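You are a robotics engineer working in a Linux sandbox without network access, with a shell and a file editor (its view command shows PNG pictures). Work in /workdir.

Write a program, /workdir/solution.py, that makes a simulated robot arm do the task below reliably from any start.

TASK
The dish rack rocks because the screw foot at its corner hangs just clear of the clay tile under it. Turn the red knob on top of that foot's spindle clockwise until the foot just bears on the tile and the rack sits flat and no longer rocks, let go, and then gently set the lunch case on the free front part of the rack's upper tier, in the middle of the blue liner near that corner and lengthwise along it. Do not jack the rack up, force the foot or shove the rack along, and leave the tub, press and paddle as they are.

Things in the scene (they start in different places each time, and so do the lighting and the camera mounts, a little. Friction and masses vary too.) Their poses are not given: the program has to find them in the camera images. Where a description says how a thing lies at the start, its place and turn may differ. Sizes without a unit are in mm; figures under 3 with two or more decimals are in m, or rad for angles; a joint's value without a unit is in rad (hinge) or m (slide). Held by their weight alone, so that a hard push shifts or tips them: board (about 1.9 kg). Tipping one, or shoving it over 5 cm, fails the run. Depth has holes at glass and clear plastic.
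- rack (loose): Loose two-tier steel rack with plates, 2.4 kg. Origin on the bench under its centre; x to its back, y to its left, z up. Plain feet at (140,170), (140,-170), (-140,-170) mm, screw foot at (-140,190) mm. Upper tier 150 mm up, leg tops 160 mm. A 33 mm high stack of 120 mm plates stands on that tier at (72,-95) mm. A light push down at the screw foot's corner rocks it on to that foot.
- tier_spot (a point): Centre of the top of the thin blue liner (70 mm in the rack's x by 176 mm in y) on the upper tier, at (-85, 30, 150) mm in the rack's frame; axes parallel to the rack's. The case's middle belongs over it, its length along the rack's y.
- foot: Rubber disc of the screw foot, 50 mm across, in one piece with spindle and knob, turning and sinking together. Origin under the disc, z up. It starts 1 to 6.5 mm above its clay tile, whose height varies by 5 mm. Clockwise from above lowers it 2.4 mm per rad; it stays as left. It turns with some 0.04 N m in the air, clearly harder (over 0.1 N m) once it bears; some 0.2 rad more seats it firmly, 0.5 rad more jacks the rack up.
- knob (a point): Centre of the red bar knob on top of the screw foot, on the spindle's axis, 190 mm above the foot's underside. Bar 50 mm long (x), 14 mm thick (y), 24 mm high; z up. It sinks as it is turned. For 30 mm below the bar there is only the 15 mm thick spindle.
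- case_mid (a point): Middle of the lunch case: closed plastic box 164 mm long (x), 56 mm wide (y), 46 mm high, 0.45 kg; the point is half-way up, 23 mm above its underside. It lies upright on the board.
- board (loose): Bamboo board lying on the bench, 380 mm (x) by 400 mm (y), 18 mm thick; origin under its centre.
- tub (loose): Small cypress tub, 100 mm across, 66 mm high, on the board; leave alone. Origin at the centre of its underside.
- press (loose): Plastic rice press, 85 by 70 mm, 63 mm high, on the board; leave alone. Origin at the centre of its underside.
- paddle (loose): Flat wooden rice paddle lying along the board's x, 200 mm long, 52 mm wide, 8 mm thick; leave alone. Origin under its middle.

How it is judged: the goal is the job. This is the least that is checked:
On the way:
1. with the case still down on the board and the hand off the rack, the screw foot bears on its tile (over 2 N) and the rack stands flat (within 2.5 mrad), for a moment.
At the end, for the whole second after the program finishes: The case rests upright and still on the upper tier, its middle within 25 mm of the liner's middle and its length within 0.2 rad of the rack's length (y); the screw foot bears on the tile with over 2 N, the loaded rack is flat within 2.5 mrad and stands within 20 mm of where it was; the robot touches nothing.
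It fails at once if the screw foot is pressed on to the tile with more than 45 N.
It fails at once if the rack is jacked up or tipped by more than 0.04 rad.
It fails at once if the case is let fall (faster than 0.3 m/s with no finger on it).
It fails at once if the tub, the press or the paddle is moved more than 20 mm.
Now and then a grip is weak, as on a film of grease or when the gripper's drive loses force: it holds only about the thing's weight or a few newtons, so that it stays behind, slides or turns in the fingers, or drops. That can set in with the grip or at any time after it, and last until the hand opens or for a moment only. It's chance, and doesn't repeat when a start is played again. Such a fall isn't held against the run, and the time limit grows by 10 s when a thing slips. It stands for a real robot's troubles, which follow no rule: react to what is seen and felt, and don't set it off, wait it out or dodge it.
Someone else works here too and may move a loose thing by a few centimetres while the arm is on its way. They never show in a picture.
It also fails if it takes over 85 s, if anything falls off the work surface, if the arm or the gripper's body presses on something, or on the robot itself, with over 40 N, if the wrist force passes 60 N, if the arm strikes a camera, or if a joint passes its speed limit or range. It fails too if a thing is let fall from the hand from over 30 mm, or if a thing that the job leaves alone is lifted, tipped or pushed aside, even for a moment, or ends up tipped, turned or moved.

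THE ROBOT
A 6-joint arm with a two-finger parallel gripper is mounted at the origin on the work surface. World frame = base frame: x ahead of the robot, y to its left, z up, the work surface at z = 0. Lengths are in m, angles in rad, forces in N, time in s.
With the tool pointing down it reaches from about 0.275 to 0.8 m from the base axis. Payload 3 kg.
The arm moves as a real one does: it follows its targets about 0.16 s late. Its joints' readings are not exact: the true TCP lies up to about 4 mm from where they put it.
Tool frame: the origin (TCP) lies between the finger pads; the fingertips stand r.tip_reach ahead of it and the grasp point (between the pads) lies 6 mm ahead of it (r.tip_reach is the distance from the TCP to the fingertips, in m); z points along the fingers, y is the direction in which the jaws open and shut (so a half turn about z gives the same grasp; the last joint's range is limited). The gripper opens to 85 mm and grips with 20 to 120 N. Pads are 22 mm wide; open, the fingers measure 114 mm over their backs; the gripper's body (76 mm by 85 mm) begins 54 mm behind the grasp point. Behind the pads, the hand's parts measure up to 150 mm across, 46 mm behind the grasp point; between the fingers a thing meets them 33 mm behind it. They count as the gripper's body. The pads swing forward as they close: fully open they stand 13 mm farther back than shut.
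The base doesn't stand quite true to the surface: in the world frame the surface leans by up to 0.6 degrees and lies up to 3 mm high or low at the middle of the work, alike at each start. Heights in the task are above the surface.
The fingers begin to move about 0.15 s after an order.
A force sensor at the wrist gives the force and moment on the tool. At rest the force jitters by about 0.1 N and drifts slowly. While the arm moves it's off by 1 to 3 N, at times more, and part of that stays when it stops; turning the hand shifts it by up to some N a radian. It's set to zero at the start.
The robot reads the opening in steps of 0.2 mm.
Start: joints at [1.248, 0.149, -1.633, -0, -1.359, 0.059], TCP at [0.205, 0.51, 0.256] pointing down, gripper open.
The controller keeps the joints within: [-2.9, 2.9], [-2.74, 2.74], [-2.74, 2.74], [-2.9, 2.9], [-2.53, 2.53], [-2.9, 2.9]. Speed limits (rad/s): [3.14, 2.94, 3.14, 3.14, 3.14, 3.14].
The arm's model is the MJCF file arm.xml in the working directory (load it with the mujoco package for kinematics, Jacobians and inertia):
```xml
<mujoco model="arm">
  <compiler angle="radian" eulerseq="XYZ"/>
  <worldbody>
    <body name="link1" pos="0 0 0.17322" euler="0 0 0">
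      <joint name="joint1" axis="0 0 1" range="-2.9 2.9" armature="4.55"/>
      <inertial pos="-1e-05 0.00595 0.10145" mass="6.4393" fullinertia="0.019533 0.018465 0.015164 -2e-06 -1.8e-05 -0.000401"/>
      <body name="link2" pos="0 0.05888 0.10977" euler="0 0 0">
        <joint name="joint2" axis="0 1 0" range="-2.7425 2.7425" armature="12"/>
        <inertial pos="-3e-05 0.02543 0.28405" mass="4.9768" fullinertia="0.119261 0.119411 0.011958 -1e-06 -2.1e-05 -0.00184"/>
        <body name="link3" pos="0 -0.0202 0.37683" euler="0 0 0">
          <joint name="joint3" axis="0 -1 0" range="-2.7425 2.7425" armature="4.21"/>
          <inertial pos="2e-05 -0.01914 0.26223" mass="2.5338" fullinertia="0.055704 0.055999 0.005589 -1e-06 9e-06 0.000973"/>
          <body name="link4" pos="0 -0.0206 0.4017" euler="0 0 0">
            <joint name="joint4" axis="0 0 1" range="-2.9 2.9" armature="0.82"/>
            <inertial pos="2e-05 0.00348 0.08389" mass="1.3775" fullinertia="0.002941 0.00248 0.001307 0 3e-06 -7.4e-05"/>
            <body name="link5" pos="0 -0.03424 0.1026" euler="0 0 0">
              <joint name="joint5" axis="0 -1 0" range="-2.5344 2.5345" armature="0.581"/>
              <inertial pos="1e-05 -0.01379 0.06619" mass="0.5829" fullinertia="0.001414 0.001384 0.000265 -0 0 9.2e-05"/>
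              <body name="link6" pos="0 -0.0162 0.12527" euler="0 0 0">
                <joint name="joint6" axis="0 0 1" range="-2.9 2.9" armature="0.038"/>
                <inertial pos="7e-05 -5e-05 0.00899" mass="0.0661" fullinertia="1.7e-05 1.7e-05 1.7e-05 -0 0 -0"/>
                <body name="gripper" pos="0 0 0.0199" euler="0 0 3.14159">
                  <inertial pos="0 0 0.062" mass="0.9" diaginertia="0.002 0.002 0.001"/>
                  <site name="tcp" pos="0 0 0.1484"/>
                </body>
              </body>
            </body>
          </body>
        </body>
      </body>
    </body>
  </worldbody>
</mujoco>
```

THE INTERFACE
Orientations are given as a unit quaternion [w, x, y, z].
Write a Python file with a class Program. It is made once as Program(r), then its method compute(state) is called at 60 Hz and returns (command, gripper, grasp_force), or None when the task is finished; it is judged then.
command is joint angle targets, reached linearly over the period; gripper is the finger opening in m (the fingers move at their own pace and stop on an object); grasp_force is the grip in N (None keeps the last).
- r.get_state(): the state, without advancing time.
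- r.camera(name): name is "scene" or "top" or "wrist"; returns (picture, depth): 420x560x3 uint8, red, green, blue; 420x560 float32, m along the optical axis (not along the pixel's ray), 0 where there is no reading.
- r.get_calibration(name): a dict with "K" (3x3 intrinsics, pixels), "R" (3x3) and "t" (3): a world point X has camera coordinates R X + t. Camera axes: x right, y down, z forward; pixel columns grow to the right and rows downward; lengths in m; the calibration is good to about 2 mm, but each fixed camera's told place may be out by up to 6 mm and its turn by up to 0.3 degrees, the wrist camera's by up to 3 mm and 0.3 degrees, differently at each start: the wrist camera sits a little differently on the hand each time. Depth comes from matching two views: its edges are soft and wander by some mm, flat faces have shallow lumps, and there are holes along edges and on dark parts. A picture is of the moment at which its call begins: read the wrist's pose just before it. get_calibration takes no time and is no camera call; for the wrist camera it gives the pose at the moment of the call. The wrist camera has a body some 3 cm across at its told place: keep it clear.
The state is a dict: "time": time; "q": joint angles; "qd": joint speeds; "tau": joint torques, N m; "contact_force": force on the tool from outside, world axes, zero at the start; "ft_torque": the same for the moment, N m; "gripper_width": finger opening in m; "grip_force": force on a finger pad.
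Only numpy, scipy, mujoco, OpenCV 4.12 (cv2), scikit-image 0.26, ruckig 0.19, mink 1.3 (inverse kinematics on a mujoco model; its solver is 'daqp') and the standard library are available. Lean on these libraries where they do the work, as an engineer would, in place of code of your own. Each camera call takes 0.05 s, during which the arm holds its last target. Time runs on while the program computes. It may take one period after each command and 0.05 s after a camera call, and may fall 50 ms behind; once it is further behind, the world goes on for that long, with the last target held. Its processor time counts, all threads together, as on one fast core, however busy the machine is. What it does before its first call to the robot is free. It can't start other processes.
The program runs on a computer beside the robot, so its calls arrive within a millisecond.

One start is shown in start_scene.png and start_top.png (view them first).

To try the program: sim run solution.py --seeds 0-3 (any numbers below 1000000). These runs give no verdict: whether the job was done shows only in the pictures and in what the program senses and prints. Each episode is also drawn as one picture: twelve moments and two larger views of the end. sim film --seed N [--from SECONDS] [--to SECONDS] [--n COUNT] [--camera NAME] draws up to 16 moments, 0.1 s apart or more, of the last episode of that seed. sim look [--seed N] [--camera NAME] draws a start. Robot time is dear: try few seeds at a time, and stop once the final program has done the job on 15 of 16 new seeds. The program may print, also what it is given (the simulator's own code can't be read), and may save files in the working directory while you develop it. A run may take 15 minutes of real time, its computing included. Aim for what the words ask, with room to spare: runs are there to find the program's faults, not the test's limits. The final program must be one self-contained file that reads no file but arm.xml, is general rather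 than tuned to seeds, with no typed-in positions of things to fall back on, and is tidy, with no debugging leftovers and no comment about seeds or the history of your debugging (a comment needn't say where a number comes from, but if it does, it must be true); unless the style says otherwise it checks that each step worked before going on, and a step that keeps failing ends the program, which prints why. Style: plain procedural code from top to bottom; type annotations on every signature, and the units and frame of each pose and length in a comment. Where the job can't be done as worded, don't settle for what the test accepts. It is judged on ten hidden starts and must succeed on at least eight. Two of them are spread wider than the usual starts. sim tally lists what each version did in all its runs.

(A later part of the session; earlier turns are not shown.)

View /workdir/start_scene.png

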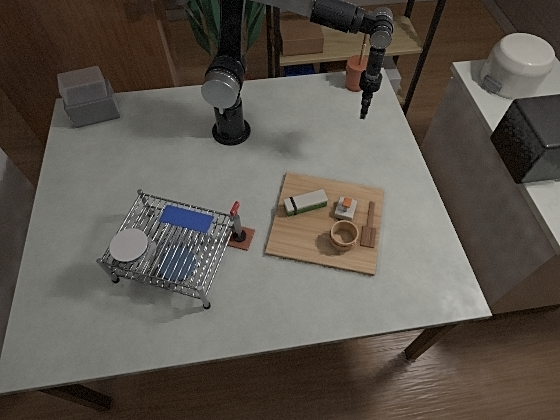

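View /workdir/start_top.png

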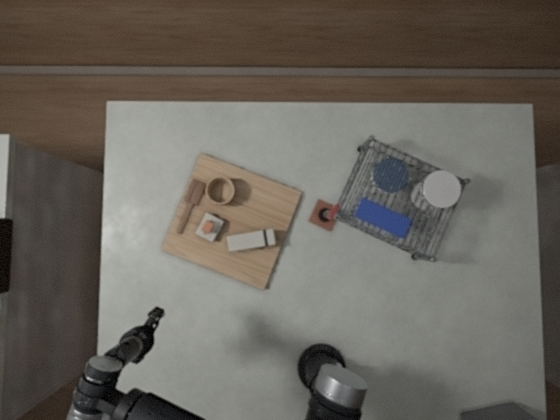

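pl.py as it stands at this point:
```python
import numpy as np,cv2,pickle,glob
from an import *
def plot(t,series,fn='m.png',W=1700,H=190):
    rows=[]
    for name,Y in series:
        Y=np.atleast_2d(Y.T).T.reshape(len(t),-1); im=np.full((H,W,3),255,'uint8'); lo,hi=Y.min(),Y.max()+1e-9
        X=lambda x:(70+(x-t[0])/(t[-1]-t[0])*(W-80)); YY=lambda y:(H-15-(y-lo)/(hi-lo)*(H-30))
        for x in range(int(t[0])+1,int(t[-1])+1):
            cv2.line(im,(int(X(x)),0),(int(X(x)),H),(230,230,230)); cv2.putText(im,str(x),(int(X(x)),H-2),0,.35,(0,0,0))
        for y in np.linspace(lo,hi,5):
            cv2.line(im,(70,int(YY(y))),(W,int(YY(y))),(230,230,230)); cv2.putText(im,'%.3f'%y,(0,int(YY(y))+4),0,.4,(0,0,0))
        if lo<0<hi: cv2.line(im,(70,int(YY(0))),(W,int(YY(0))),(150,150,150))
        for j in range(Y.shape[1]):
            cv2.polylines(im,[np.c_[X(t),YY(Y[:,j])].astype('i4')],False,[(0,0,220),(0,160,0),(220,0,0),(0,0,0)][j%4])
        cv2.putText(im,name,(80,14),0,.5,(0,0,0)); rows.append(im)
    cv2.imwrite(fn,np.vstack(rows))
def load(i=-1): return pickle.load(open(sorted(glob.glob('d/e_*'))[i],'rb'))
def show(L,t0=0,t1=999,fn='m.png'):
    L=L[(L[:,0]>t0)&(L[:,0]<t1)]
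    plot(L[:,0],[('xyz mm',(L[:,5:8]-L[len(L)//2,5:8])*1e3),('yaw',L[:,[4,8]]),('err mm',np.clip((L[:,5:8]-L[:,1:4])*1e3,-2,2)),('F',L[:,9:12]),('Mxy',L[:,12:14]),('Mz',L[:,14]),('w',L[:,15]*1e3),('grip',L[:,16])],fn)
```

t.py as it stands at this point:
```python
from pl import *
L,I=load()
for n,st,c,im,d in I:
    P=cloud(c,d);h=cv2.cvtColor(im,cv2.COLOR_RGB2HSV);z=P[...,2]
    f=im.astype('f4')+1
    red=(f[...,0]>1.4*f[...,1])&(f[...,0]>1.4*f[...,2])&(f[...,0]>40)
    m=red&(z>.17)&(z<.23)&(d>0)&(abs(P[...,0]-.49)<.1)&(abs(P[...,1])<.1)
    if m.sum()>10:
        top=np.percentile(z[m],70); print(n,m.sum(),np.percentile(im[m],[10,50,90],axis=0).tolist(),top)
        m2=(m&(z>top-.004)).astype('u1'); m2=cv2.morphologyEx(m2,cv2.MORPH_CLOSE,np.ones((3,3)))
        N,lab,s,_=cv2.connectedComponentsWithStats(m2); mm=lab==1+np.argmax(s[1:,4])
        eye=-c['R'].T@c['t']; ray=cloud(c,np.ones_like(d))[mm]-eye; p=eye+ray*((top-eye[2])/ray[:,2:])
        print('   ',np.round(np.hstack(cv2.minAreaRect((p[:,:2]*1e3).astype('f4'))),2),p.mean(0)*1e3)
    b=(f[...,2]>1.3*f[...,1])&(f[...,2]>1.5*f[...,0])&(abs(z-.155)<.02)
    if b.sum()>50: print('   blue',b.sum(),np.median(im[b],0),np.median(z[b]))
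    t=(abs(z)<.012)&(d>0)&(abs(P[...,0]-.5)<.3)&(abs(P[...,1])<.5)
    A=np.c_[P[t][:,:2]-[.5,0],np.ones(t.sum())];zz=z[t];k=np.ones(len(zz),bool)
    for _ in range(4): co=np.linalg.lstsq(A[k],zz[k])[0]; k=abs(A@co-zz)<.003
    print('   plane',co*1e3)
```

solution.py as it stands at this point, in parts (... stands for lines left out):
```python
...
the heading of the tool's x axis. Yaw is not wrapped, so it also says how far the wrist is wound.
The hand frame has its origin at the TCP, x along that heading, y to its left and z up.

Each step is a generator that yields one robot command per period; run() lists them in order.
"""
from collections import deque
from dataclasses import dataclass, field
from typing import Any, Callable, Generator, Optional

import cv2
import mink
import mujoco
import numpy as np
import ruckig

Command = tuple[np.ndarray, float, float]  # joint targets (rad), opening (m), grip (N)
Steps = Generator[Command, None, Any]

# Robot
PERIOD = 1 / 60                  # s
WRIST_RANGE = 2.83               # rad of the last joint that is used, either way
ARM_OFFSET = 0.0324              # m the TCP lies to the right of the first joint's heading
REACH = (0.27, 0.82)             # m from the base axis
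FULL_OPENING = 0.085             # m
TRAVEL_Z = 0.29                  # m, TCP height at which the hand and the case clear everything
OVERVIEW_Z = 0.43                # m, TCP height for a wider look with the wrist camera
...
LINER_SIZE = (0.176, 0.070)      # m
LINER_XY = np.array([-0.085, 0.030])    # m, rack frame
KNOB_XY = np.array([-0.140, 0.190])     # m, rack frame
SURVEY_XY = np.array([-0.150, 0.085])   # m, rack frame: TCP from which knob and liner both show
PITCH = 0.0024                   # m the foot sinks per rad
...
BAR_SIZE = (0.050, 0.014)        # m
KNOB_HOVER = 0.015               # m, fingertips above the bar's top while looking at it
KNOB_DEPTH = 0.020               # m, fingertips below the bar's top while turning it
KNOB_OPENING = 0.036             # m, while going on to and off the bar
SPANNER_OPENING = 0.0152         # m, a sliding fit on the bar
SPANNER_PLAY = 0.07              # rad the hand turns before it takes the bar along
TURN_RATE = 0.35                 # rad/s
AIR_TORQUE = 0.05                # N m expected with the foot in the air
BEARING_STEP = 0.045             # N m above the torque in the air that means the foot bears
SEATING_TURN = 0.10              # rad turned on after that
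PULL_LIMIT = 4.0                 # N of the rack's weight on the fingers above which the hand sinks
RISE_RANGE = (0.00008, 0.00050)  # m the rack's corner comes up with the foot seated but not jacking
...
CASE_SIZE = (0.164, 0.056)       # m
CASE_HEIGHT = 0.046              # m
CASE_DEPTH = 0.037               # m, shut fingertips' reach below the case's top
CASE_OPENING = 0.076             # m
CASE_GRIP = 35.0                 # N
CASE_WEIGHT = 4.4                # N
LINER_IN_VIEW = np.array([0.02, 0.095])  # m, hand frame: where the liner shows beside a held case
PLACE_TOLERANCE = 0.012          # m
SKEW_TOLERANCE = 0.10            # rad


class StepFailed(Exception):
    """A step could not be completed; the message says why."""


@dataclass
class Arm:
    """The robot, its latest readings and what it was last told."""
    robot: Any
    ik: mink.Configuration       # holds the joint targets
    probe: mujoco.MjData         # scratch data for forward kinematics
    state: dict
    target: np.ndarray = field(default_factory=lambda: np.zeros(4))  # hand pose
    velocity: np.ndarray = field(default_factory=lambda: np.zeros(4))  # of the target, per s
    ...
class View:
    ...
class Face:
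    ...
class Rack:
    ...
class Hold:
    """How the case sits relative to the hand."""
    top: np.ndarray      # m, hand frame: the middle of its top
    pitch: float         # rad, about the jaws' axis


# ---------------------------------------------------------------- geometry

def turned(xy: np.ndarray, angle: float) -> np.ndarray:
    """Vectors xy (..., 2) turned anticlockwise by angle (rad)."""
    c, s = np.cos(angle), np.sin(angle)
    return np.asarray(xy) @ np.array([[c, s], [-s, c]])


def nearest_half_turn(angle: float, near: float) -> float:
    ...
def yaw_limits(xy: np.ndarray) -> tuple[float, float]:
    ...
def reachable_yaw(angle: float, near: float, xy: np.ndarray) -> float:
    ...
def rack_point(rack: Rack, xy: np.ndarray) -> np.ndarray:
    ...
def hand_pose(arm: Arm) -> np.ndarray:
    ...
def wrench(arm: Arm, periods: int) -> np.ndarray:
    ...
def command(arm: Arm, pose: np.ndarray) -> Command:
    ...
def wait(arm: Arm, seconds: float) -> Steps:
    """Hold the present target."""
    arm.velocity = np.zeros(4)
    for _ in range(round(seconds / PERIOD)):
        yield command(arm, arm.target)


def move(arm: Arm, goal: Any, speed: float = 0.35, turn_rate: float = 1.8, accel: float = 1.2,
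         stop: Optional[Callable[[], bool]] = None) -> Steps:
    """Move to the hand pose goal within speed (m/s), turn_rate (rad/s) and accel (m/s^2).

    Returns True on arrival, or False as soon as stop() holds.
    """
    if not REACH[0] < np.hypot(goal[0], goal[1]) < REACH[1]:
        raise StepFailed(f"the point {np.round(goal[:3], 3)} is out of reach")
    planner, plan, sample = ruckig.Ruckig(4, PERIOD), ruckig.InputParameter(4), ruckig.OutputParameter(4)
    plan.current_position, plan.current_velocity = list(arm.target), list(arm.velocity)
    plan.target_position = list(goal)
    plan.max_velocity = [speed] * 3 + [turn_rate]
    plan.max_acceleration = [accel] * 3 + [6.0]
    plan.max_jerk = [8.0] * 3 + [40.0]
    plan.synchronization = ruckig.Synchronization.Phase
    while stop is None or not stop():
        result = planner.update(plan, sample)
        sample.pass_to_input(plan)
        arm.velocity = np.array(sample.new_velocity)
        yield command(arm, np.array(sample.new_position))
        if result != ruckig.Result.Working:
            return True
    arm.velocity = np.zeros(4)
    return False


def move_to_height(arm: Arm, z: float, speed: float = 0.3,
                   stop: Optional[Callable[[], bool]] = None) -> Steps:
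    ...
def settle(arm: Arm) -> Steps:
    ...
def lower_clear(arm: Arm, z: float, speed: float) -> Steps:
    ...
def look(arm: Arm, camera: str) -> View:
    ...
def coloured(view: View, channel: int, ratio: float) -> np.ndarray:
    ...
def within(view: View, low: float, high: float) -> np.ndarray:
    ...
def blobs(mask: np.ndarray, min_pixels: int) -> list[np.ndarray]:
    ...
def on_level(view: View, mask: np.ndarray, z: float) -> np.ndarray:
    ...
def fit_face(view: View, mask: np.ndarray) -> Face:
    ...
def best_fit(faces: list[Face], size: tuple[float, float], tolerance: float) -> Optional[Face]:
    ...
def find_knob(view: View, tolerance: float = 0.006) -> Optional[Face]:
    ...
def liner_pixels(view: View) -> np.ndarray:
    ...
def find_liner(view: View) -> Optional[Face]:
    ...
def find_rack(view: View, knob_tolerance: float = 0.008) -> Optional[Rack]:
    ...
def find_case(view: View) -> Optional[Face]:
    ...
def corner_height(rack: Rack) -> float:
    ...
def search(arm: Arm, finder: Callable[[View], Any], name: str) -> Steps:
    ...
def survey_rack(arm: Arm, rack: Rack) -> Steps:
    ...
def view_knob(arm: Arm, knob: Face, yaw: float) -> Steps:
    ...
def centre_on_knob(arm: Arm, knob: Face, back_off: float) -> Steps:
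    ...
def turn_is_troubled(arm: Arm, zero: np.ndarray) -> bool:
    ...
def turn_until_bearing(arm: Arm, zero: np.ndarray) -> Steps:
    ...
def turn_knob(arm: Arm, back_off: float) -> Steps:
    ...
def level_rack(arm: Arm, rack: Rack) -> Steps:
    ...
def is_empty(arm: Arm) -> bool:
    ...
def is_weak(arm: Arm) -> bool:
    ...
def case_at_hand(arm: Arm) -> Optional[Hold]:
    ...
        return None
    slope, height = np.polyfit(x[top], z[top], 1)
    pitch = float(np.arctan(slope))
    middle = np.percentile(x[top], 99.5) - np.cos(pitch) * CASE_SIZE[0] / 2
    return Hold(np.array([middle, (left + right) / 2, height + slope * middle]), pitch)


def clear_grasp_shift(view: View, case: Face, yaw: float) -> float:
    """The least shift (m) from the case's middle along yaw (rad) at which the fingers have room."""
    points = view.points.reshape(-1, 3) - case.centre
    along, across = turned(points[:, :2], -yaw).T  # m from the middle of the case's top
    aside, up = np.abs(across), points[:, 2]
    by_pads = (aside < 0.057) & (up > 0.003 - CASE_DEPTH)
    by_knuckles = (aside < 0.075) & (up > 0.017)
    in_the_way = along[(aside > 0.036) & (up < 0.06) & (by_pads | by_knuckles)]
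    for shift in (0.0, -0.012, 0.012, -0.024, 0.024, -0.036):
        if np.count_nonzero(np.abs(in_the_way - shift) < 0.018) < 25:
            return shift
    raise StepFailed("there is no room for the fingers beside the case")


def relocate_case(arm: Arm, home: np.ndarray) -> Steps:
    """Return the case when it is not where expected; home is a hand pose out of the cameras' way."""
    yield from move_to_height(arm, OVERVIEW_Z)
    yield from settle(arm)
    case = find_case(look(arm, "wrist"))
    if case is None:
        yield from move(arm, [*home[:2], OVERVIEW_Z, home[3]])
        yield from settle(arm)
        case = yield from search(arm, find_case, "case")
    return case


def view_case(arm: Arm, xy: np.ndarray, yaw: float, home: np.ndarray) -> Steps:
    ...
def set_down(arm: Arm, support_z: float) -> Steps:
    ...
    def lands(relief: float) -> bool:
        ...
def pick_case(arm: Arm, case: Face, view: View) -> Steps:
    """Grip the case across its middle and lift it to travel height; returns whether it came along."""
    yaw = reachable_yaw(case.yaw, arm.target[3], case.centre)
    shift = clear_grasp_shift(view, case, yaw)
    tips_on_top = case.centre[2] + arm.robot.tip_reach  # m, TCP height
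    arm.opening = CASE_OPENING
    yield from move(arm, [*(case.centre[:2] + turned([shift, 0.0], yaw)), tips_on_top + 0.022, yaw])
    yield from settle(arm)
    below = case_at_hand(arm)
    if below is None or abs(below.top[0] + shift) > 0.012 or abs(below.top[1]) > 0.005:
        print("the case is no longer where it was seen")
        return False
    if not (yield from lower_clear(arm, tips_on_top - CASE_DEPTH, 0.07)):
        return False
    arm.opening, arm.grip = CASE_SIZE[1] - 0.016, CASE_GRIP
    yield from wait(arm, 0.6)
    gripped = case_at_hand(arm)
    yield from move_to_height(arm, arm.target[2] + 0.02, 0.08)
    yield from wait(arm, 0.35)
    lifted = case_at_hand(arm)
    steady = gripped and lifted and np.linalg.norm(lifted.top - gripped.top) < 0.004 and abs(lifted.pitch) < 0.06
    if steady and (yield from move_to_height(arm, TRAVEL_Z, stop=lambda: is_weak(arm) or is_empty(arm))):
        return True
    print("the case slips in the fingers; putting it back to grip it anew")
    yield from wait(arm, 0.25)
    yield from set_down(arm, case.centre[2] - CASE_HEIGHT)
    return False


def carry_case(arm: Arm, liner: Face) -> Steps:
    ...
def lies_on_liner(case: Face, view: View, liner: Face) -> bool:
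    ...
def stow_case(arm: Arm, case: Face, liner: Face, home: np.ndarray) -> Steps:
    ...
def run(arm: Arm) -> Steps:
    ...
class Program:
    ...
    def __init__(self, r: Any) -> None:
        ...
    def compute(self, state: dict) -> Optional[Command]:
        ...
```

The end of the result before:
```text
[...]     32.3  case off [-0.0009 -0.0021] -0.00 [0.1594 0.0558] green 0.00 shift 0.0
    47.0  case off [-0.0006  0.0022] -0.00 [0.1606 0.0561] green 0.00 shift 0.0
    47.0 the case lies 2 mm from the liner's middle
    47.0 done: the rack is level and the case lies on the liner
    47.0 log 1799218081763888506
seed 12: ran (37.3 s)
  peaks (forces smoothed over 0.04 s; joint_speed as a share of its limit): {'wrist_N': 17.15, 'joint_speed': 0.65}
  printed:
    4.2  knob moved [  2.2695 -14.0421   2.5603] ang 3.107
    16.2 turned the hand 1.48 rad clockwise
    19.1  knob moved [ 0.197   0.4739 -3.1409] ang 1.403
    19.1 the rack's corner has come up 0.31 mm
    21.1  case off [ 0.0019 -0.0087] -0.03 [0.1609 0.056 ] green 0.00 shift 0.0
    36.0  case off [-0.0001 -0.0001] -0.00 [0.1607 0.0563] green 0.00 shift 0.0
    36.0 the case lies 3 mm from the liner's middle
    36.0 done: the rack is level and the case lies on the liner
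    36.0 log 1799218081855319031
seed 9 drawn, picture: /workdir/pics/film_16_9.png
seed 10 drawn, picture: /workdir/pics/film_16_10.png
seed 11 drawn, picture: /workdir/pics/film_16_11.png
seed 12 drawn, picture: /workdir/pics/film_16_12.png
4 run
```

```bash
cd /workdir; cat solution.py rec.txt > devA.py; cat >> devA.py <<'E'
N={'t':0,'c':0}
_tub=turn_until_bearing
def turn_until_bearing(arm,zero):
    global SEATING_TURN
    N['t']+=1
    if N['t']==1:
        yield from move(arm,arm.target-[0,0,0,.3],turn_rate=.35); return False
    SEATING_TURN=.3 if N['t']==2 else .1
    return (yield from _tub(arm,zero))
_sd=set_down
def set_down(arm,z):
    N['c']+=1
    if N['c']==1:
        yield from move(arm,arm.target+[.022,0,0,.15]); yield from wait(arm,.4)
    yield from _sd(arm,z)
E
cat solution.py rec.txt > devB.py; cat >> devB.py <<'E'
N={'t':0,'c':0}
_cok=centre_on_knob
def centre_on_knob(arm,k,b):
    N['t']+=1
    if N['t']==1: k.centre[:2]+=[.02,.025]
    return (yield from _cok(arm,k,b))
_cc=carry_case
def carry_case(arm,l):
    N['c']+=1
    if N['c']==1:
        yield from move(arm,[.30,-.12,TRAVEL_Z,-1.2]); yield from wait(arm,.4)
        yield from set_down(arm,-.002); yield from move_to_height(arm,TRAVEL_Z)
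        yield from move(arm,[.45,.25,TRAVEL_Z,0]); return l
    return (yield from _cc(arm,l))
E
sim run devA.py --seeds 13; sim run devB.py --seeds 14
```

```text
seed 13: ran (75.08 s)
  peaks (forces smoothed over 0.04 s; joint_speed as a share of its limit): {'wrist_N': 12.13, 'joint_speed': 0.63}
  printed:
    4.4  knob moved [ -2.2397 -14.5736   1.2141] ang 0.052
    13.2 turned the hand 0.30 rad clockwise
    15.7  knob moved [ 0.0324  0.3304 -0.5111] ang 0.236
    15.7 the rack's corner has come up -0.01 mm
    28.0 turned the hand 1.59 rad clockwise
    31.1  knob moved [ 0.3353  0.0695 -2.9309] ang 1.487
    31.1 the rack's corner has come up 0.80 mm
    39.2 turned the hand -0.28 rad clockwise
    42.4  knob moved [-0.2514 -0.1415  0.0186] ang 2.921
    42.4 the rack's corner has come up 0.25 mm
    44.5  case off [-0.0042 -0.0113] 0.03 [0.1617 0.0556] green 0.00 shift 0.0
    60.4  case off [0.0028 0.0002] 0.00 [0.1602 0.0562] green 0.00 shift 0.0
    73.7  case off [0.0022 0.0001] 0.00 [0.1611 0.0566] green 0.00 shift 0.0
    73.7 the case lies 2 mm from the liner's middle
    73.7 done: the rack is level and the case lies on the liner
    73.7 log 1799218146700153052
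seed 13 drawn, picture: /workdir/pics/film_17_13.png
1 run
seed 14: ran (65.7 s)
  peaks (forces smoothed over 0.04 s; joint_speed as a share of its limit): {'wrist_N': 21.97, 'joint_speed': 0.65}
  printed:
    4.5  knob moved [ -2.9839 -15.7671  -2.0874] ang 0.082
    7.4 the knob is no longer where it was seen
    10.8  knob moved [-20.0152 -24.9038  -0.0491] ang 3.123
    22.2 turned the hand 1.16 rad clockwise
    25.1  knob moved [ 0.5144  0.3507 -2.2437] ang 1.073
    25.1 the rack's corner has come up 0.18 mm
    27.3  case off [ 0.0001 -0.0111] 0.04 [0.1605 0.0561] green 0.00 shift 0.0
    49.7  case off [-0.1497 -0.3708] -1.19 [0.1588 0.0557] green 0.00 shift 0.0
    64.3  case off [0.0011 0.0009] -0.01 [0.1603 0.0559] green 0.00 shift 0.0
    64.3 the case lies 2 mm from the liner's middle
    64.3 done: the rack is level and the case lies on the liner
    64.3 log 1799218216565183833
seed 14 drawn, picture: /workdir/pics/film_18_14.png
1 run
```

```bash
cd /workdir; python - <<'E'
s=open('solution.py').read()
def rep(a,b):
    global s
    assert s.count(a)==1,a
    s=s.replace(a,b)
a=s.index("def clear_grasp_shift"); b=s.index("def relocate_case")
s=s[:a]+'''def clear_grasp(view: View, case: Face, near_yaw: float) -> tuple[float, float]:
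    """A yaw (rad) and a shift (m) along it from the case's middle at which the hand has room."""
    points = view.points[within(view, case.centre[2] - CASE_HEIGHT, TRAVEL_Z - 0.04)] - case.centre
    low, high = yaw_limits(case.centre)
    nearest = reachable_yaw(case.yaw, near_yaw, case.centre)
    yaws = [yaw for yaw in (nearest, nearest + np.pi, nearest - np.pi) if low <= yaw <= high]
    for shift, yaw in product((0.0, -0.012, 0.012, -0.024, 0.024, -0.036), yaws):
        xy = turned(points[:, :2], -yaw) - [shift, 0.0]  # m, hand frame
        in_the_way = sum(np.count_nonzero((np.abs(xy - middle) < half).all(axis=1) & (points[:, 2] > bottom))
                         for middle, half, bottom in HAND_PARTS)
        if in_the_way < 25:
            return yaw, shift
    raise StepFailed("there is no room for the hand around the case")


'''+s[b:]
rep('''    yaw = reachable_yaw(case.yaw, arm.target[3], case.centre)
    shift = clear_grasp_shift(view, case, yaw)
''','''    yaw, shift = clear_grasp(view, case, arm.target[3])
    xy = case.centre[:2] + turned([shift, 0.0], yaw)
''')
rep('''    yield from move(arm, [*(case.centre[:2] + turned([shift, 0.0], yaw)), tips_on_top + 0.022, yaw])
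''','''    yield from move(arm, [*xy, TRAVEL_Z, yaw])
    yield from move_to_height(arm, tips_on_top + 0.022)
''')
rep("SKEW_TOLERANCE = 0.10            # rad\n","""SKEW_TOLERANCE = 0.10            # rad
# Room for the hand on the case, in m: middle and half size (hand frame), underside above the case's top
HAND_PARTS = (
    ((0.0, 0.047), (0.018, 0.011), -0.034),    # left finger
    ((0.0, -0.047), (0.018, 0.011), -0.034),   # right finger
    ((0.0, 0.0), (0.020, 0.076), 0.017),       # knuckles
    ((0.0, 0.0), (0.043, 0.048), 0.030),       # body
    ((0.076, 0.021), (0.030, 0.030), 0.075),   # wrist camera
)
""")
rep("from typing import","from itertools import product\nfrom typing import")
rep("""    plan.max_velocity = [speed] * 3""","""    plan.max_velocity = [speed] * 3""")
rep("def move(arm: Arm, goal: Any, speed: float = 0.35, turn_rate: float = 1.8, accel: float = 1.2,","def move(arm: Arm, goal: ArrayLike, speed: float = 0.35, turn_rate: float = 1.8,")
rep("within speed (m/s), turn_rate (rad/s) and accel (m/s^2).","within speed (m/s along each axis) and turn_rate (rad/s).")
rep("[accel] * 3 + [6.0]","[1.2] * 3 + [6.0]")
rep("import ruckig\n","import ruckig\nfrom numpy.typing import ArrayLike\n")
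rep("def turned(xy: np.ndarray,","def turned(xy: ArrayLike,")
open('solution.py','w').write(s)
E
sed -i "s/,'shift',clear_grasp_shift(v,c,c.yaw))/)/" rec.txt
cat > t.py <<'E'
from pl import *
import solution as S, time
class R:
    def __init__(s,c,im,d): s.c,s.im,s.d=c,im,d
    def get_calibration(s,n): return s.c
    def camera(s,n): return s.im,s.d
class A: pass
def V(c,im,d):
    a=A();a.robot=R(c,im,d);return S.look(a,'')
gains=[(1,1,1),(.5,.5,.5),(1.7,1.7,1.7),(1.15,1,.8),(.85,1,1.15)]
for i in range(len(glob.glob('d/e_*'))):
    L,I=load(i); out=[]
    for g in gains:
        o=''
        for j,(n,st,c,im,d) in enumerate(I):
            im2=np.clip(im*np.array(g),0,255).astype('u1'); v=V(c,im2,d); v0=V(c,im,d)
            for nm,f in (('r',lambda v:S.find_rack(v,.02 if n!='wrist' else .008)),('k',S.find_knob),('c',S.find_case)):
                if g==gains[0]: continue
                if f(v0) is not None and f(v) is None: o+=f'{n}{j}{nm} '
        out.append(o)
    print(i,out)
    for n,st,c,im,d in I:
        v=V(c,im,d);k=S.find_case(v)
        if k is not None and n=='wrist' and st['gripper_width']>.08:
            t=time.time();print('   ',S.clear_grasp(v,k,0),time.time()-t)
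for f in glob.glob('d/p_*'):
    D=pickle.load(open(f,'rb'))
    for n in('top','scene'):
        v=V(*D[n]);r=S.find_rack(v,.02);k=S.find_case(v);print(n,r and (r.liner.size,r.knob.size),k and k.size)
E
python t.py; cat solution.py
```

```text
0 ['', '', '', 'top0r top1r wrist2r wrist3r wrist6r ', 'top0r top1r wrist2r wrist2k wrist3r wrist3k wrist4k wrist5k wrist6r wrist6k ']
    (np.float64(-0.6920578292995883), 0.0) 0.012832880020141602
    (np.float64(-1.467291306027449), 0.0) 0.007745504379272461
1 ['', '', '', 'top0r top1r ', 'top0r top1r ']
"""Level the dish rack with its screw foot, then set the lunch case on the blue liner.

Units are m, rad, N and s. Positions are in the world (robot base) frame unless a comment names
another. A hand pose is [x, y, z, yaw]: the TCP with the fingers pointing straight down, yaw being
the heading of the tool's x axis. Yaw is not wrapped, so it also says how far the wrist is wound.
The hand frame has its origin at the TCP, x along that heading, y to its left and z up.

Each step is a generator that yields one robot command per period; run() lists them in order.
"""
from collections import deque
from dataclasses import dataclass, field
from itertools import product
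from typing import Any, Callable, Generator, Optional

import cv2
import mink
import mujoco
import numpy as np
import ruckig
from numpy.typing import ArrayLike

Command = tuple[np.ndarray, float, float]  # joint targets (rad), opening (m), grip (N)
Steps = Generator[Command, None, Any]

# Robot
PERIOD = 1 / 60                  # s
WRIST_RANGE = 2.83               # rad of the last joint that is used, either way
ARM_OFFSET = 0.0324              # m the TCP lies to the right of the first joint's heading
REACH = (0.27, 0.82)             # m from the base axis
FULL_OPENING = 0.085             # m
TRAVEL_Z = 0.29                  # m, TCP height at which the hand and the case clear everything
OVERVIEW_Z = 0.43                # m, TCP height for a wider look with the wrist camera

# Rack (rack frame: x to its back, y to its left)
LINER_SIZE = (0.176, 0.070)      # m
LINER_XY = np.array([-0.085, 0.030])    # m, rack frame
KNOB_XY = np.array([-0.140, 0.190])     # m, rack frame
SURVEY_XY = np.array([-0.150, 0.085])   # m, rack frame: TCP from which knob and liner both show
PITCH = 0.0024                   # m the foot sinks per rad

# Turning the knob
BAR_SIZE = (0.050, 0.014)        # m
KNOB_HOVER = 0.015               # m, fingertips above the bar's top while looking at it
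KNOB_DEPTH = 0.020               # m, fingertips below the bar's top while turning it
KNOB_OPENING = 0.036             # m, while going on to and off the bar
SPANNER_OPENING = 0.0152         # m, a sliding fit on the bar
SPANNER_PLAY = 0.07              # rad the hand turns before it takes the bar along
TURN_RATE = 0.35                 # rad/s
AIR_TORQUE = 0.05                # N m expected with the foot in the air
BEARING_STEP = 0.045             # N m above the torque in the air that means the foot bears
SEATING_TURN = 0.10              # rad turned on after that
PULL_LIMIT = 4.0                 # N of the rack's weight on the fingers above which the hand sinks
RISE_RANGE = (0.00008, 0.00050)  # m the rack's corner comes up with the foot seated but not jacking

# Carrying the case
CASE_SIZE = (0.164, 0.056)       # m
CASE_HEIGHT = 0.046              # m
CASE_DEPTH = 0.037               # m, shut fingertips' reach below the case's top
CASE_OPENING = 0.076             # m
CASE_GRIP = 35.0                 # N
CASE_WEIGHT = 4.4                # N
LINER_IN_VIEW = np.array([0.02, 0.095])  # m, hand frame: where the liner shows beside a held case
PLACE_TOLERANCE = 0.012          # m
SKEW_TOLERANCE = 0.10            # rad
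# Room for the hand on the case, in m: middle and half size (hand frame), underside above the case's top
HAND_PARTS = (
    ((0.0, 0.047), (0.018, 0.011), -0.034),    # left finger
    ((0.0, -0.047), (0.018, 0.011), -0.034),   # right finger
    ((0.0, 0.0), (0.020, 0.076), 0.017),       # knuckles
    ((0.0, 0.0), (0.043, 0.048), 0.030),       # body
    ((0.076, 0.021), (0.030, 0.030), 0.075),   # wrist camera
)


class StepFailed(Exception):
    """A step could not be completed; the message says why."""


@dataclass
class Arm:
    """The robot, its latest readings and what it was last told."""
    robot: Any
    ik: mink.Configuration       # holds the joint targets
    probe: mujoco.MjData         # scratch data for forward kinematics
    state: dict
    target: np.ndarray = field(default_factory=lambda: np.zeros(4))  # hand pose
    velocity: np.ndarray = field(default_factory=lambda: np.zeros(4))  # of the target, per s
    opening: float = FULL_OPENING  # m
    grip: float = 20.0             # N
    wrenches: deque = field(default_factory=lambda: deque(maxlen=60))  # [N, N m], world axes


@dataclass
class View:
    """One picture with its geometry."""
    rgb: np.ndarray
    eye: np.ndarray      # m, camera centre
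    rays: np.ndarray     # per pixel, world axes, scaled to unit depth
    points: np.ndarray   # m, per pixel, NaN without a depth reading


@dataclass
class Face:
    """A level rectangular top face."""
    centre: np.ndarray   # m, [x, y, z]
    yaw: float           # rad, heading of the long side, up to a half turn
    size: np.ndarray     # m, [length, width]
    mask: np.ndarray     # its pixels in the view it was found in


@dataclass
class Rack:
    """The rack as seen in one view."""
    yaw: float           # rad, heading of the rack's x axis
    liner: Face
    knob: Face
    view: View


@dataclass
class Hold:
    """How the case sits relative to the hand."""
    top: np.ndarray      # m, hand frame: the middle of its top
    pitch: float         # rad, about the jaws' axis


# ---------------------------------------------------------------- geometry

def turned(xy: ArrayLike, angle: float) -> np.ndarray:
    """Vectors xy (..., 2) turned anticlockwise by angle (rad)."""
    c, s = np.cos(angle), np.sin(angle)
    return np.asarray(xy) @ np.array([[c, s], [-s, c]])


def nearest_half_turn(angle: float, near: float) -> float:
    """The angle plus the number of half turns that brings it closest to near (rad)."""
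    return angle + np.pi * np.round((near - angle) / np.pi)


def yaw_limits(xy: np.ndarray) -> tuple[float, float]:
    """Lowest and highest yaw (rad) that the last joint allows with the TCP over xy (m)."""
    heading = np.arctan2(xy[1], xy[0]) + np.arcsin(ARM_OFFSET / np.hypot(xy[0], xy[1]))
    return heading - WRIST_RANGE, heading + WRIST_RANGE


def reachable_yaw(angle: float, near: float, xy: np.ndarray) -> float:
    """The reachable yaw (rad) over xy (m) that is parallel to angle and closest to near."""
    low, high = yaw_limits(xy)
    return nearest_half_turn(angle, np.clip(near, low + np.pi / 2, high - np.pi / 2))


def rack_point(rack: Rack, xy: np.ndarray) -> np.ndarray:
    """World xy (m) of the point xy (m) given in the rack frame."""
    return rack.liner.centre[:2] + turned(xy - LINER_XY, rack.yaw)


# ---------------------------------------------------------------- motion

def hand_pose(arm: Arm) -> np.ndarray:
    """The hand pose according to the joint readings."""
    q = arm.state["q"]
    arm.probe.qpos[:] = q
    mujoco.mj_kinematics(arm.ik.model, arm.probe)
    tcp = arm.probe.site("tcp")
    return np.append(tcp.xpos, nearest_half_turn(np.arctan2(tcp.xmat[3], tcp.xmat[0]), q[0] - q[5]))


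def wrench(arm: Arm, periods: int) -> np.ndarray:
    """Force (N) and moment (N m) on the tool in world axes, averaged over the last periods."""
    return np.mean(list(arm.wrenches)[-periods:], axis=0)


def command(arm: Arm, pose: np.ndarray) -> Command:
    """The command that makes the hand pose the target for this period."""
    arm.target = np.array(pose)
    task = mink.FrameTask("tcp", "site", position_cost=1.0, orientation_cost=0.5)
    task.set_target(mink.SE3.from_rotation_and_translation(
        mink.SO3.from_rpy_radians(np.pi, 0.0, pose[3]), arm.target[:3]))
    for _ in range(2):
        arm.ik.integrate_inplace(mink.solve_ik(arm.ik, [task], PERIOD, "daqp", 1e-8), PERIOD)
    return arm.ik.q, arm.opening, arm.grip


def wait(arm: Arm, seconds: float) -> Steps:
    """Hold the present target."""
    arm.velocity = np.zeros(4)
    for _ in range(round(seconds / PERIOD)):
        yield command(arm, arm.target)


def move(arm: Arm, goal: ArrayLike, speed: float = 0.35, turn_rate: float = 1.8,
         stop: Optional[Callable[[], bool]] = None) -> Steps:
    """Move to the hand pose goal within speed (m/s along each axis) and turn_rate (rad/s).

    Returns True on arrival, or False as soon as stop() holds.
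    """
    if not REACH[0] < np.hypot(goal[0], goal[1]) < REACH[1]:
        raise StepFailed(f"the point {np.round(goal[:3], 3)} is out of reach")
    planner, plan, sample = ruckig.Ruckig(4, PERIOD), ruckig.InputParameter(4), ruckig.OutputParameter(4)
    plan.current_position, plan.current_velocity = list(arm.target), list(arm.velocity)
    plan.target_position = list(goal)
    plan.max_velocity = [speed] * 3 + [turn_rate]
    plan.max_acceleration = [1.2] * 3 + [6.0]
    plan.max_jerk = [8.0] * 3 + [40.0]
    plan.synchronization = ruckig.Synchronization.Phase
    while stop is None or not stop():
        result = planner.update(plan, sample)
        sample.pass_to_input(plan)
        arm.velocity = np.array(sample.new_velocity)
        yield command(arm, np.array(sample.new_position))
        if result != ruckig.Result.Working:
            return True
    arm.velocity = np.zeros(4)
    return False


def move_to_height(arm: Arm, z: float, speed: float = 0.3,
                   stop: Optional[Callable[[], bool]] = None) -> Steps:
    """Move the TCP straight up or down to the height z (m); returns as move() does."""
    return (yield from move(arm, [*arm.target[:2], z, arm.target[3]], speed, stop=stop))


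def settle(arm: Arm) -> Steps:
    """Wait until the arm has caught up with its target and stands still."""
    yield from wait(arm, 0.3)
    for _ in range(12):
        if np.abs(hand_pose(arm) - arm.target).max() < 0.0005:
            return
        yield from wait(arm, 0.05)


def lower_clear(arm: Arm, z: float, speed: float) -> Steps:
    """Lower the open hand to the TCP height z (m). If it meets something, back off and return False."""
    start, zero = arm.target[2], wrench(arm, 10)
    clear = yield from move_to_height(arm, z, speed, lambda: wrench(arm, 2)[2] - zero[2] > 6.0)
    if not clear:
        print("the fingers met something on the way down")
        arm.target = hand_pose(arm)
        yield from move_to_height(arm, start)
    yield from settle(arm)
    return clear


# ---------------------------------------------------------------- vision

def look(arm: Arm, camera: str) -> View:
    """Take a picture and work out the world point behind each pixel."""
    calibration = arm.robot.get_calibration(camera)
    rgb, depth = arm.robot.camera(camera)
    rows, columns = np.indices(depth.shape)
    to_world = np.linalg.inv(calibration["K"]).T @ calibration["R"]
    rays = (np.dstack([columns, rows, np.ones_like(rows)]) @ to_world).astype(np.float32)
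    eye = (-calibration["R"].T @ calibration["t"]).astype(np.float32)
    points = eye + rays * np.where(depth > 0, depth, np.nan)[..., None]
    return View(rgb.astype(np.float32), eye, rays, points)


def coloured(view: View, channel: int, ratio: float) -> np.ndarray:
    """Pixels in which one colour channel outweighs both others by the ratio."""
    others = np.maximum(view.rgb[..., channel - 1], view.rgb[..., channel - 2])
    return view.rgb[..., channel] > ratio * others + 4


def within(view: View, low: float, high: float) -> np.ndarray:
    """Pixels of the work area whose height lies between low and high (m)."""
    x, y, z = np.moveaxis(view.points, -1, 0)
    return (z > low) & (z < high) & (x > 0.1) & (x * x + y * y < 0.95 ** 2)


def blobs(mask: np.ndarray, min_pixels: int) -> list[np.ndarray]:
    """The connected parts of a mask, with pinholes closed."""
    closed = cv2.morphologyEx(mask.astype(np.uint8), cv2.MORPH_CLOSE, np.ones((3, 3), np.uint8))
    count, labels, stats, _ = cv2.connectedComponentsWithStats(closed)
    return [labels == i for i in range(1, count) if stats[i, cv2.CC_STAT_AREA] >= min_pixels]


def on_level(view: View, mask: np.ndarray, z: float) -> np.ndarray:
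    """World xy (m) at which the masked pixels' rays cross the height z (m)."""
    rays = view.rays[mask]
    return view.eye[:2] + rays[:, :2] * (z - view.eye[2]) / rays[:, 2:]


def fit_face(view: View, mask: np.ndarray) -> Face:
    """The smallest level rectangle around the masked pixels."""
    z = float(np.nanmedian(view.points[mask][:, 2]))
    centre, sides, degrees = cv2.minAreaRect(np.float32(1000 * on_level(view, mask, z)))
    yaw = np.radians(degrees) + (np.pi / 2 if sides[1] > sides[0] else 0.0)
    return Face(np.append(np.array(centre) / 1000, z), yaw, np.sort(sides)[::-1] / 1000, mask)


def best_fit(faces: list[Face], size: tuple[float, float], tolerance: float) -> Optional[Face]:
    """The face nearest to the size (m), if both its sides are within the tolerance (m)."""
    fitting = [face for face in faces if np.abs(face.size - size).max() < tolerance]
    return min(fitting, key=lambda face: np.abs(face.size - size).sum(), default=None)


def find_knob(view: View, tolerance: float = 0.006) -> Optional[Face]:
    """The top of the red bar, its size being right within the tolerance (m)."""
    faces = []
    for blob in blobs(coloured(view, 0, 1.35) & within(view, 0.17, 0.24), 12):
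        top = np.nanpercentile(view.points[blob][:, 2], 70)
        faces += [fit_face(view, part) for part in blobs(blob & (view.points[..., 2] > top - 0.004), 8)]
    return best_fit(faces, BAR_SIZE, tolerance)


def liner_pixels(view: View) -> np.ndarray:
    """Blue pixels at the height of the upper tier."""
    return coloured(view, 2, 1.3) & within(view, 0.13, 0.17)


def find_liner(view: View) -> Optional[Face]:
    """The blue liner, if all of it shows."""
    return best_fit([fit_face(view, blob) for blob in blobs(liner_pixels(view), 300)], LINER_SIZE, 0.016)


def find_rack(view: View, knob_tolerance: float = 0.008) -> Optional[Rack]:
    """The rack, if liner and knob both show and lie as they should to each other."""
    liner, knob = find_liner(view), find_knob(view, knob_tolerance)
    if liner is None or knob is None:
        return None
    to_knob = knob.centre - liner.centre
    rack = Rack(nearest_half_turn(liner.yaw, np.arctan2(to_knob[1], to_knob[0])) - np.pi / 2,
                liner, knob, view)
    return rack if np.linalg.norm(rack_point(rack, KNOB_XY) - knob.centre[:2]) < 0.025 else None


def find_case(view: View) -> Optional[Face]:
    """The top of the case, whether it lies on the board, the bench or the rack."""
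    candidates = within(view, 0.025, 0.24) & ~coloured(view, 2, 1.2)
    heights = np.where(candidates, view.points[..., 2], np.nan)
< truncated lines 335-392 >
...nalg.norm(seen.centre - knob.centre) > 0.012:
        return None
    return seen


def centre_on_knob(arm: Arm, knob: Face, back_off: float) -> Steps:
    """Put the open fingers either side of the bar; returns whether that worked.

    The wrist is wound anticlockwise as far as still leaves room to turn on by back_off (rad).
    The bar is viewed from two sides. The camera's error turns with the hand and the bar does not,
    so the two views give the spindle's place free of that error.
    """
    arm.opening = KNOB_OPENING
    low, high = yaw_limits(knob.centre)
    yaw = nearest_half_turn(knob.yaw, high - SPANNER_PLAY - back_off - np.pi / 2)
    far_yaw = max(yaw - np.pi, low)
    far = yield from view_knob(arm, knob, far_yaw)
    near = (yield from view_knob(arm, knob, yaw)) if far else None
    if near is None:
        return False
    error = np.linalg.solve(np.eye(2) - turned(np.eye(2), far_yaw - yaw).T,
                            near.centre[:2] - far.centre[:2])  # m, of the near view
    if np.linalg.norm(error) > 0.007:
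        return False
    yield from move(arm, [*(near.centre[:2] - error), arm.target[2], nearest_half_turn(near.yaw, yaw)])
    return (yield from lower_clear(arm, near.centre[2] + arm.robot.tip_reach - KNOB_DEPTH, 0.04))


def turn_is_troubled(arm: Arm, zero: np.ndarray) -> bool:
    """Whether the bar pries the fingers open or pushes hard; zero is the free hand's wrench."""
    pried_open = arm.state["gripper_width"] > SPANNER_OPENING + 0.003
    return bool(pried_open or np.linalg.norm(wrench(arm, 4)[:3] - zero[:3]) > 16.0)


def turn_until_bearing(arm: Arm, zero: np.ndarray) -> Steps:
    """Turn clockwise until the torque steps up. Returns False if the turn had to end before that."""
    start = arm.target[3]
    last = max(yaw_limits(arm.target)[0], start - 3.3) + SEATING_TURN
    history: list[tuple[float, float]] = []  # yaw (rad), torque (N m)
    while arm.target[3] > last and not turn_is_troubled(arm, zero):
        yaw, load = hand_pose(arm)[3], wrench(arm, 4) - zero
        history.append((yaw, load[5]))
        # The sensor's zero drifts with yaw, so the torque is compared with that shortly before.
        before = [t for y, t in history if yaw + 0.15 < y < min(yaw + 0.5, start - 2 * SPANNER_PLAY)]
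        if load[5] > (np.median(before) if len(before) > 10 else AIR_TORQUE) + BEARING_STEP:
            return True
        sink = 1.2 * PITCH if -load[2] > PULL_LIMIT else 0.0
        arm.velocity = -TURN_RATE * np.array([0.0, 0.0, sink, 1.0])
        yield command(arm, arm.target + PERIOD * arm.velocity)
    print("the turn ended before the foot was felt to bear")
    return False


def turn_knob(arm: Arm, back_off: float) -> Steps:
    """Turn the knob clockwise until the foot is seated, or anticlockwise by back_off (rad) if not 0.

    The fingers are a loose spanner, not a pinch: the bar can slide between them as it sinks,
    so the hand neither lifts the rack nor rocks it on to the foot. Returns whether it was completed.
    """
    zero, start = wrench(arm, 15), arm.target[3]
    arm.opening = SPANNER_OPENING
    yield from wait(arm, 0.5)
    completed = False
    if back_off or (yield from turn_until_bearing(arm, zero)):
        end = start + SPANNER_PLAY + back_off if back_off else hand_pose(arm)[3] - SEATING_TURN
        completed = yield from move(arm, [*arm.target[:3], end], turn_rate=TURN_RATE,
                                    stop=lambda: turn_is_troubled(arm, zero))
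    yield from wait(arm, 0.25)
    print(f"turned the hand {start - arm.target[3]:.2f} rad clockwise")
    arm.opening = KNOB_OPENING
    yield from wait(arm, 0.4)
    return completed


def level_rack(arm: Arm, rack: Rack) -> Steps:
    """Seat the screw foot, and prove it by how far the rack's corner has come up. Returns the rack."""
    rack = yield from survey_rack(arm, rack)
    hanging_height, rise = corner_height(rack), 0.0  # m
    for _ in range(5):
        back_off = (rise - np.mean(RISE_RANGE)) / PITCH if rise > RISE_RANGE[1] else 0.0  # rad
        if not (yield from centre_on_knob(arm, rack.knob, back_off)):
            print("the knob is no longer where it was seen")
            rack = yield from survey_rack(arm, rack)
            hanging_height = corner_height(rack) - rise
            continue
        completed = yield from turn_knob(arm, back_off)
        rack = yield from survey_rack(arm, rack)
        rise = corner_height(rack) - hanging_height
        print(f"the rack's corner has come up {1000 * rise:.2f} mm")
        if completed and RISE_RANGE[0] < rise < RISE_RANGE[1]:
            return rack
    raise StepFailed("the screw foot could not be seated")


# ---------------------------------------------------------------- moving the case

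def is_empty(arm: Arm) -> bool:
    """Whether the fingers have shut past the case's width."""
    return arm.state["gripper_width"] < CASE_SIZE[1] - 0.006


def is_weak(arm: Arm) -> bool:
    """Whether the pads press far less than they were told to."""
    return arm.state["grip_force"] < 0.4 * arm.grip


def case_at_hand(arm: Arm) -> Optional[Hold]:
    """The case just under or between the fingers, seen by the part of it ahead of them."""
    pose = hand_pose(arm)
    points = look(arm, "wrist").points[::2, ::2].reshape(-1, 3) - pose[:3]
    (x, y), z = turned(points[:, :2], -pose[3]).T, points[:, 2]  # m, hand frame
    ahead = (x > 0.022) & (z > -0.075)
    strip = ahead & (x < 0.045) & (np.abs(y) < 0.018)
    if strip.sum() < 150:
        return None
    slope, height = np.polyfit(x[strip], z[strip], 1)
    top = ahead & (x < 0.135) & (np.abs(y) < 0.05) & (np.abs(z - height - slope * x) < 0.005)
    if top.sum() < strip.sum():
        return None
    right, left = np.percentile(y[top], [1, 99])
    if abs(left - right - CASE_SIZE[1]) > 0.010:
        return None
    slope, height = np.polyfit(x[top], z[top], 1)
    pitch = float(np.arctan(slope))
    middle = np.percentile(x[top], 99.5) - np.cos(pitch) * CASE_SIZE[0] / 2
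    return Hold(np.array([middle, (left + right) / 2, height + slope * middle]), pitch)


def clear_grasp(view: View, case: Face, near_yaw: float) -> tuple[float, float]:
    """A yaw (rad) and a shift (m) along it from the case's middle at which the hand has room."""
    points = view.points[within(view, case.centre[2] - CASE_HEIGHT, TRAVEL_Z - 0.04)] - case.centre
    low, high = yaw_limits(case.centre)
    nearest = reachable_yaw(case.yaw, near_yaw, case.centre)
    yaws = [yaw for yaw in (nearest, nearest + np.pi, nearest - np.pi) if low <= yaw <= high]
    for shift, yaw in product((0.0, -0.012, 0.012, -0.024, 0.024, -0.036), yaws):
        xy = turned(points[:, :2], -yaw) - [shift, 0.0]  # m, hand frame
        in_the_way = sum(np.count_nonzero((np.abs(xy - middle) < half).all(axis=1) & (points[:, 2] > bottom))
                         for middle, half, bottom in HAND_PARTS)
        if in_the_way < 25:
            return yaw, shift
    raise StepFailed("there is no room for the hand around the case")


def relocate_case(arm: Arm, home: np.ndarray) -> Steps:
    """Return the case when it is not where expected; home is a hand pose out of the cameras' way."""
    yield from move_to_height(arm, OVERVIEW_Z)
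    yield from settle(arm)
    case = find_case(look(arm, "wrist"))
    if case is None:
        yield from move(arm, [*home[:2], OVERVIEW_Z, home[3]])
        yield from settle(arm)
        case = yield from search(arm, find_case, "case")
    return case


def view_case(arm: Arm, xy: np.ndarray, yaw: float, home: np.ndarray) -> Steps:
    """Come to stand above the case, expected at xy (m) and yaw (rad); return it and the view of it."""
    arm.opening = FULL_OPENING
    for _ in range(4):
        yield from move(arm, [*xy, TRAVEL_Z, reachable_yaw(yaw, arm.target[3], xy)])
        yield from settle(arm)
        view = look(arm, "wrist")
        case = find_case(view)
        if case is None:
            case = yield from relocate_case(arm, home)
        elif np.linalg.norm(case.centre[:2] - xy) < 0.025:
            if coloured(view, 1, 1.15)[case.mask].mean() > 0.4:
                raise StepFailed("the case has fallen over: its green body is up, not its lid")
            return case, view
        xy, yaw = case.centre[:2], case.yaw
    raise StepFailed("the wrist camera gets no steady view of the case")


def set_down(arm: Arm, support_z: float) -> Steps:
    """Lower the case on to the surface at support_z (m) until that takes its weight, and let go."""
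    held = Hold(np.array([0.0, 0.0, -arm.robot.tip_reach]), 0.0)  # until seen: as low as it can hang
    lowest = support_z + arm.robot.tip_reach + 0.002  # m, TCP height
    zero = wrench(arm, 10)[2]

    def lands(relief: float) -> bool:
        return is_empty(arm) or wrench(arm, 3)[2] - zero > relief

    # The first stage ends with the fingertips too high to strike the case, should it drop.
    for gap, speed in ((0.042, 0.2), (0.004, 0.04)):  # m, m/s
        held = case_at_hand(arm) or held
        hang = CASE_HEIGHT - held.top[2] + abs(np.sin(held.pitch)) * CASE_SIZE[0] / 2  # m below the TCP
        z = max(support_z + hang + gap, lowest)
        if z < arm.target[2]:
            yield from move_to_height(arm, z, speed, lambda: lands(CASE_WEIGHT + 3.0))
            yield from wait(arm, 0.35)
    held = case_at_hand(arm)
    if held is not None:
        lowest = max(lowest, support_z + CASE_HEIGHT - held.top[2] - 0.006)
    press = 8.0 if held is None or abs(held.pitch) > 0.04 else 1.0  # N; more turns a tilted case flat
    yield from move_to_height(arm, min(lowest, arm.target[2]), 0.005, lambda: lands(CASE_WEIGHT + press))
    arm.target[2] = hand_pose(arm)[2]
    yield from wait(arm, 0.2)
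    arm.opening = CASE_OPENING
    yield from wait(arm, 0.6)


def pick_case(arm: Arm, case: Face, view: View) -> Steps:
    """Grip the case across its middle and lift it to travel height; returns whether it came along."""
    yaw, shift = clear_grasp(view, case, arm.target[3])
    xy = case.centre[:2] + turned([shift, 0.0], yaw)
    tips_on_top = case.centre[2] + arm.robot.tip_reach  # m, TCP height
    arm.opening = CASE_OPENING
    yield from move(arm, [*xy, TRAVEL_Z, yaw])
    yield from move_to_height(arm, tips_on_top + 0.022)
    yield from settle(arm)
    below = case_at_hand(arm)
    if below is None or abs(below.top[0] + shift) > 0.012 or abs(below.top[1]) > 0.005:
        print("the case is no longer where it was seen")
        return False
    if not (yield from lower_clear(arm, tips_on_top - CASE_DEPTH, 0.07)):
        return False
    arm.opening, arm.grip = CASE_SIZE[1] - 0.016, CASE_GRIP
    yield from wait(arm, 0.6)
    gripped = case_at_hand(arm)
    yield from move_to_height(arm, arm.target[2] + 0.02, 0.08)
    yield from wait(arm, 0.35)
    lifted = case_at_hand(arm)
    steady = gripped and lifted and np.linalg.norm(lifted.top - gripped.top) < 0.004 and abs(lifted.pitch) < 0.06
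    if steady and (yield from move_to_height(arm, TRAVEL_Z, stop=lambda: is_weak(arm) or is_empty(arm))):
        return True
    print("the case slips in the fingers; putting it back to grip it anew")
    yield from wait(arm, 0.25)
    yield from set_down(arm, case.centre[2] - CASE_HEIGHT)
    return False


def carry_case(arm: Arm, liner: Face) -> Steps:
    """Take the held case to the liner and set it down there. Returns the liner as last seen."""
    yaw = reachable_yaw(liner.yaw, arm.target[3], liner.centre)
    beside = liner.centre[:2] - turned(LINER_IN_VIEW, yaw)
    yield from move(arm, [*beside, TRAVEL_Z, yaw], stop=lambda: is_empty(arm))
    yield from wait(arm, 0.35)
    if not is_empty(arm):
        liner, held = find_liner(look(arm, "wrist")) or liner, case_at_hand(arm)
        yaw = nearest_half_turn(liner.yaw, yaw)
        over = liner.centre[:2] - turned(held.top[:2] if held else np.zeros(2), yaw)
        yield from move(arm, [*over, TRAVEL_Z, yaw], stop=lambda: is_empty(arm))
        yield from wait(arm, 0.35)
    if is_empty(arm):
        print("the case fell from the fingers")
    else:
        yield from set_down(arm, liner.centre[2])
    return liner


def lies_on_liner(case: Face, view: View, liner: Face) -> bool:
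    """Whether the case lies lengthwise in the middle of the liner, with no blue showing far from it."""
    offset = case.centre - liner.centre - [0.0, 0.0, CASE_HEIGHT]  # m
    skew = nearest_half_turn(case.yaw - liner.yaw, 0.0)
    blue = turned(on_level(view, liner_pixels(view), liner.centre[2]) - case.centre[:2], -case.yaw)
    uncovered = (np.abs(blue) > np.array(LINER_SIZE) / 2 + PLACE_TOLERANCE).any(axis=1).sum()
    return bool(np.linalg.norm(offset[:2]) < PLACE_TOLERANCE and abs(offset[2]) < 0.005
                and abs(skew) < SKEW_TOLERANCE and uncovered < 400)


def stow_case(arm: Arm, case: Face, liner: Face, home: np.ndarray) -> Steps:
    """Move the case until it is seen to lie on the liner; home is a hand pose out of the cameras' way."""
    xy, yaw = case.centre[:2], case.yaw
    for _ in range(6):
        case, view = yield from view_case(arm, xy, yaw, home)
        if lies_on_liner(case, view, liner):
            print(f"the case lies {1000 * np.linalg.norm(case.centre[:2] - liner.centre[:2]):.0f} mm "
                  "from the liner's middle")
            return
        if (yield from pick_case(arm, case, view)):
            liner = yield from carry_case(arm, liner)
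        yield from move_to_height(arm, TRAVEL_Z)
        xy, yaw = arm.target[:2], arm.target[3]
    raise StepFailed("the case could not be put on the liner")


# ---------------------------------------------------------------- the job

def run(arm: Arm) -> Steps:
    """The whole job."""
    home = arm.target.copy()
    yield from wait(arm, 0.1)
    rack = yield from search(arm, lambda view: find_rack(view, 0.02), "rack")
    case = yield from search(arm, find_case, "case")
    rack = yield from level_rack(arm, rack)
    yield from stow_case(arm, case, rack.liner, home)
    print("done: the rack is level and the case lies on the liner")


class Program:
    """Hands the robot's state to run() and its commands to the robot."""

    def __init__(self, r: Any) -> None:
        model = mujoco.MjModel.from_xml_path("arm.xml")
        state = r.get_state()
        self.arm = Arm(r, mink.Configuration(model, state["q"]), mujoco.MjData(model), state)
        self.arm.target = hand_pose(self.arm)
        self.steps = run(self.arm)

    def compute(self, state: dict) -> Optional[Command]:
        self.arm.state = state
        self.arm.wrenches.append(np.append(state["contact_force"], state["ft_torque"]))
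        try:
            return next(self.steps, None)
        except StepFailed as failure:
            print(f"giving up: {failure}")
            return None
Traceback (most recent call last):
  File "/workdir/t.py", line 25, in <module>
    t=time.time();print('   ',S.clear_grasp(v,k,0),time.time()-t)
                              ~~~~~~~~~~~~~^^^^^^^
  File "/workdir/solution.py", line 528, in clear_grasp
    raise StepFailed("there is no room for the hand around the case")
solution.StepFailed: there is no room for the hand around the case
```

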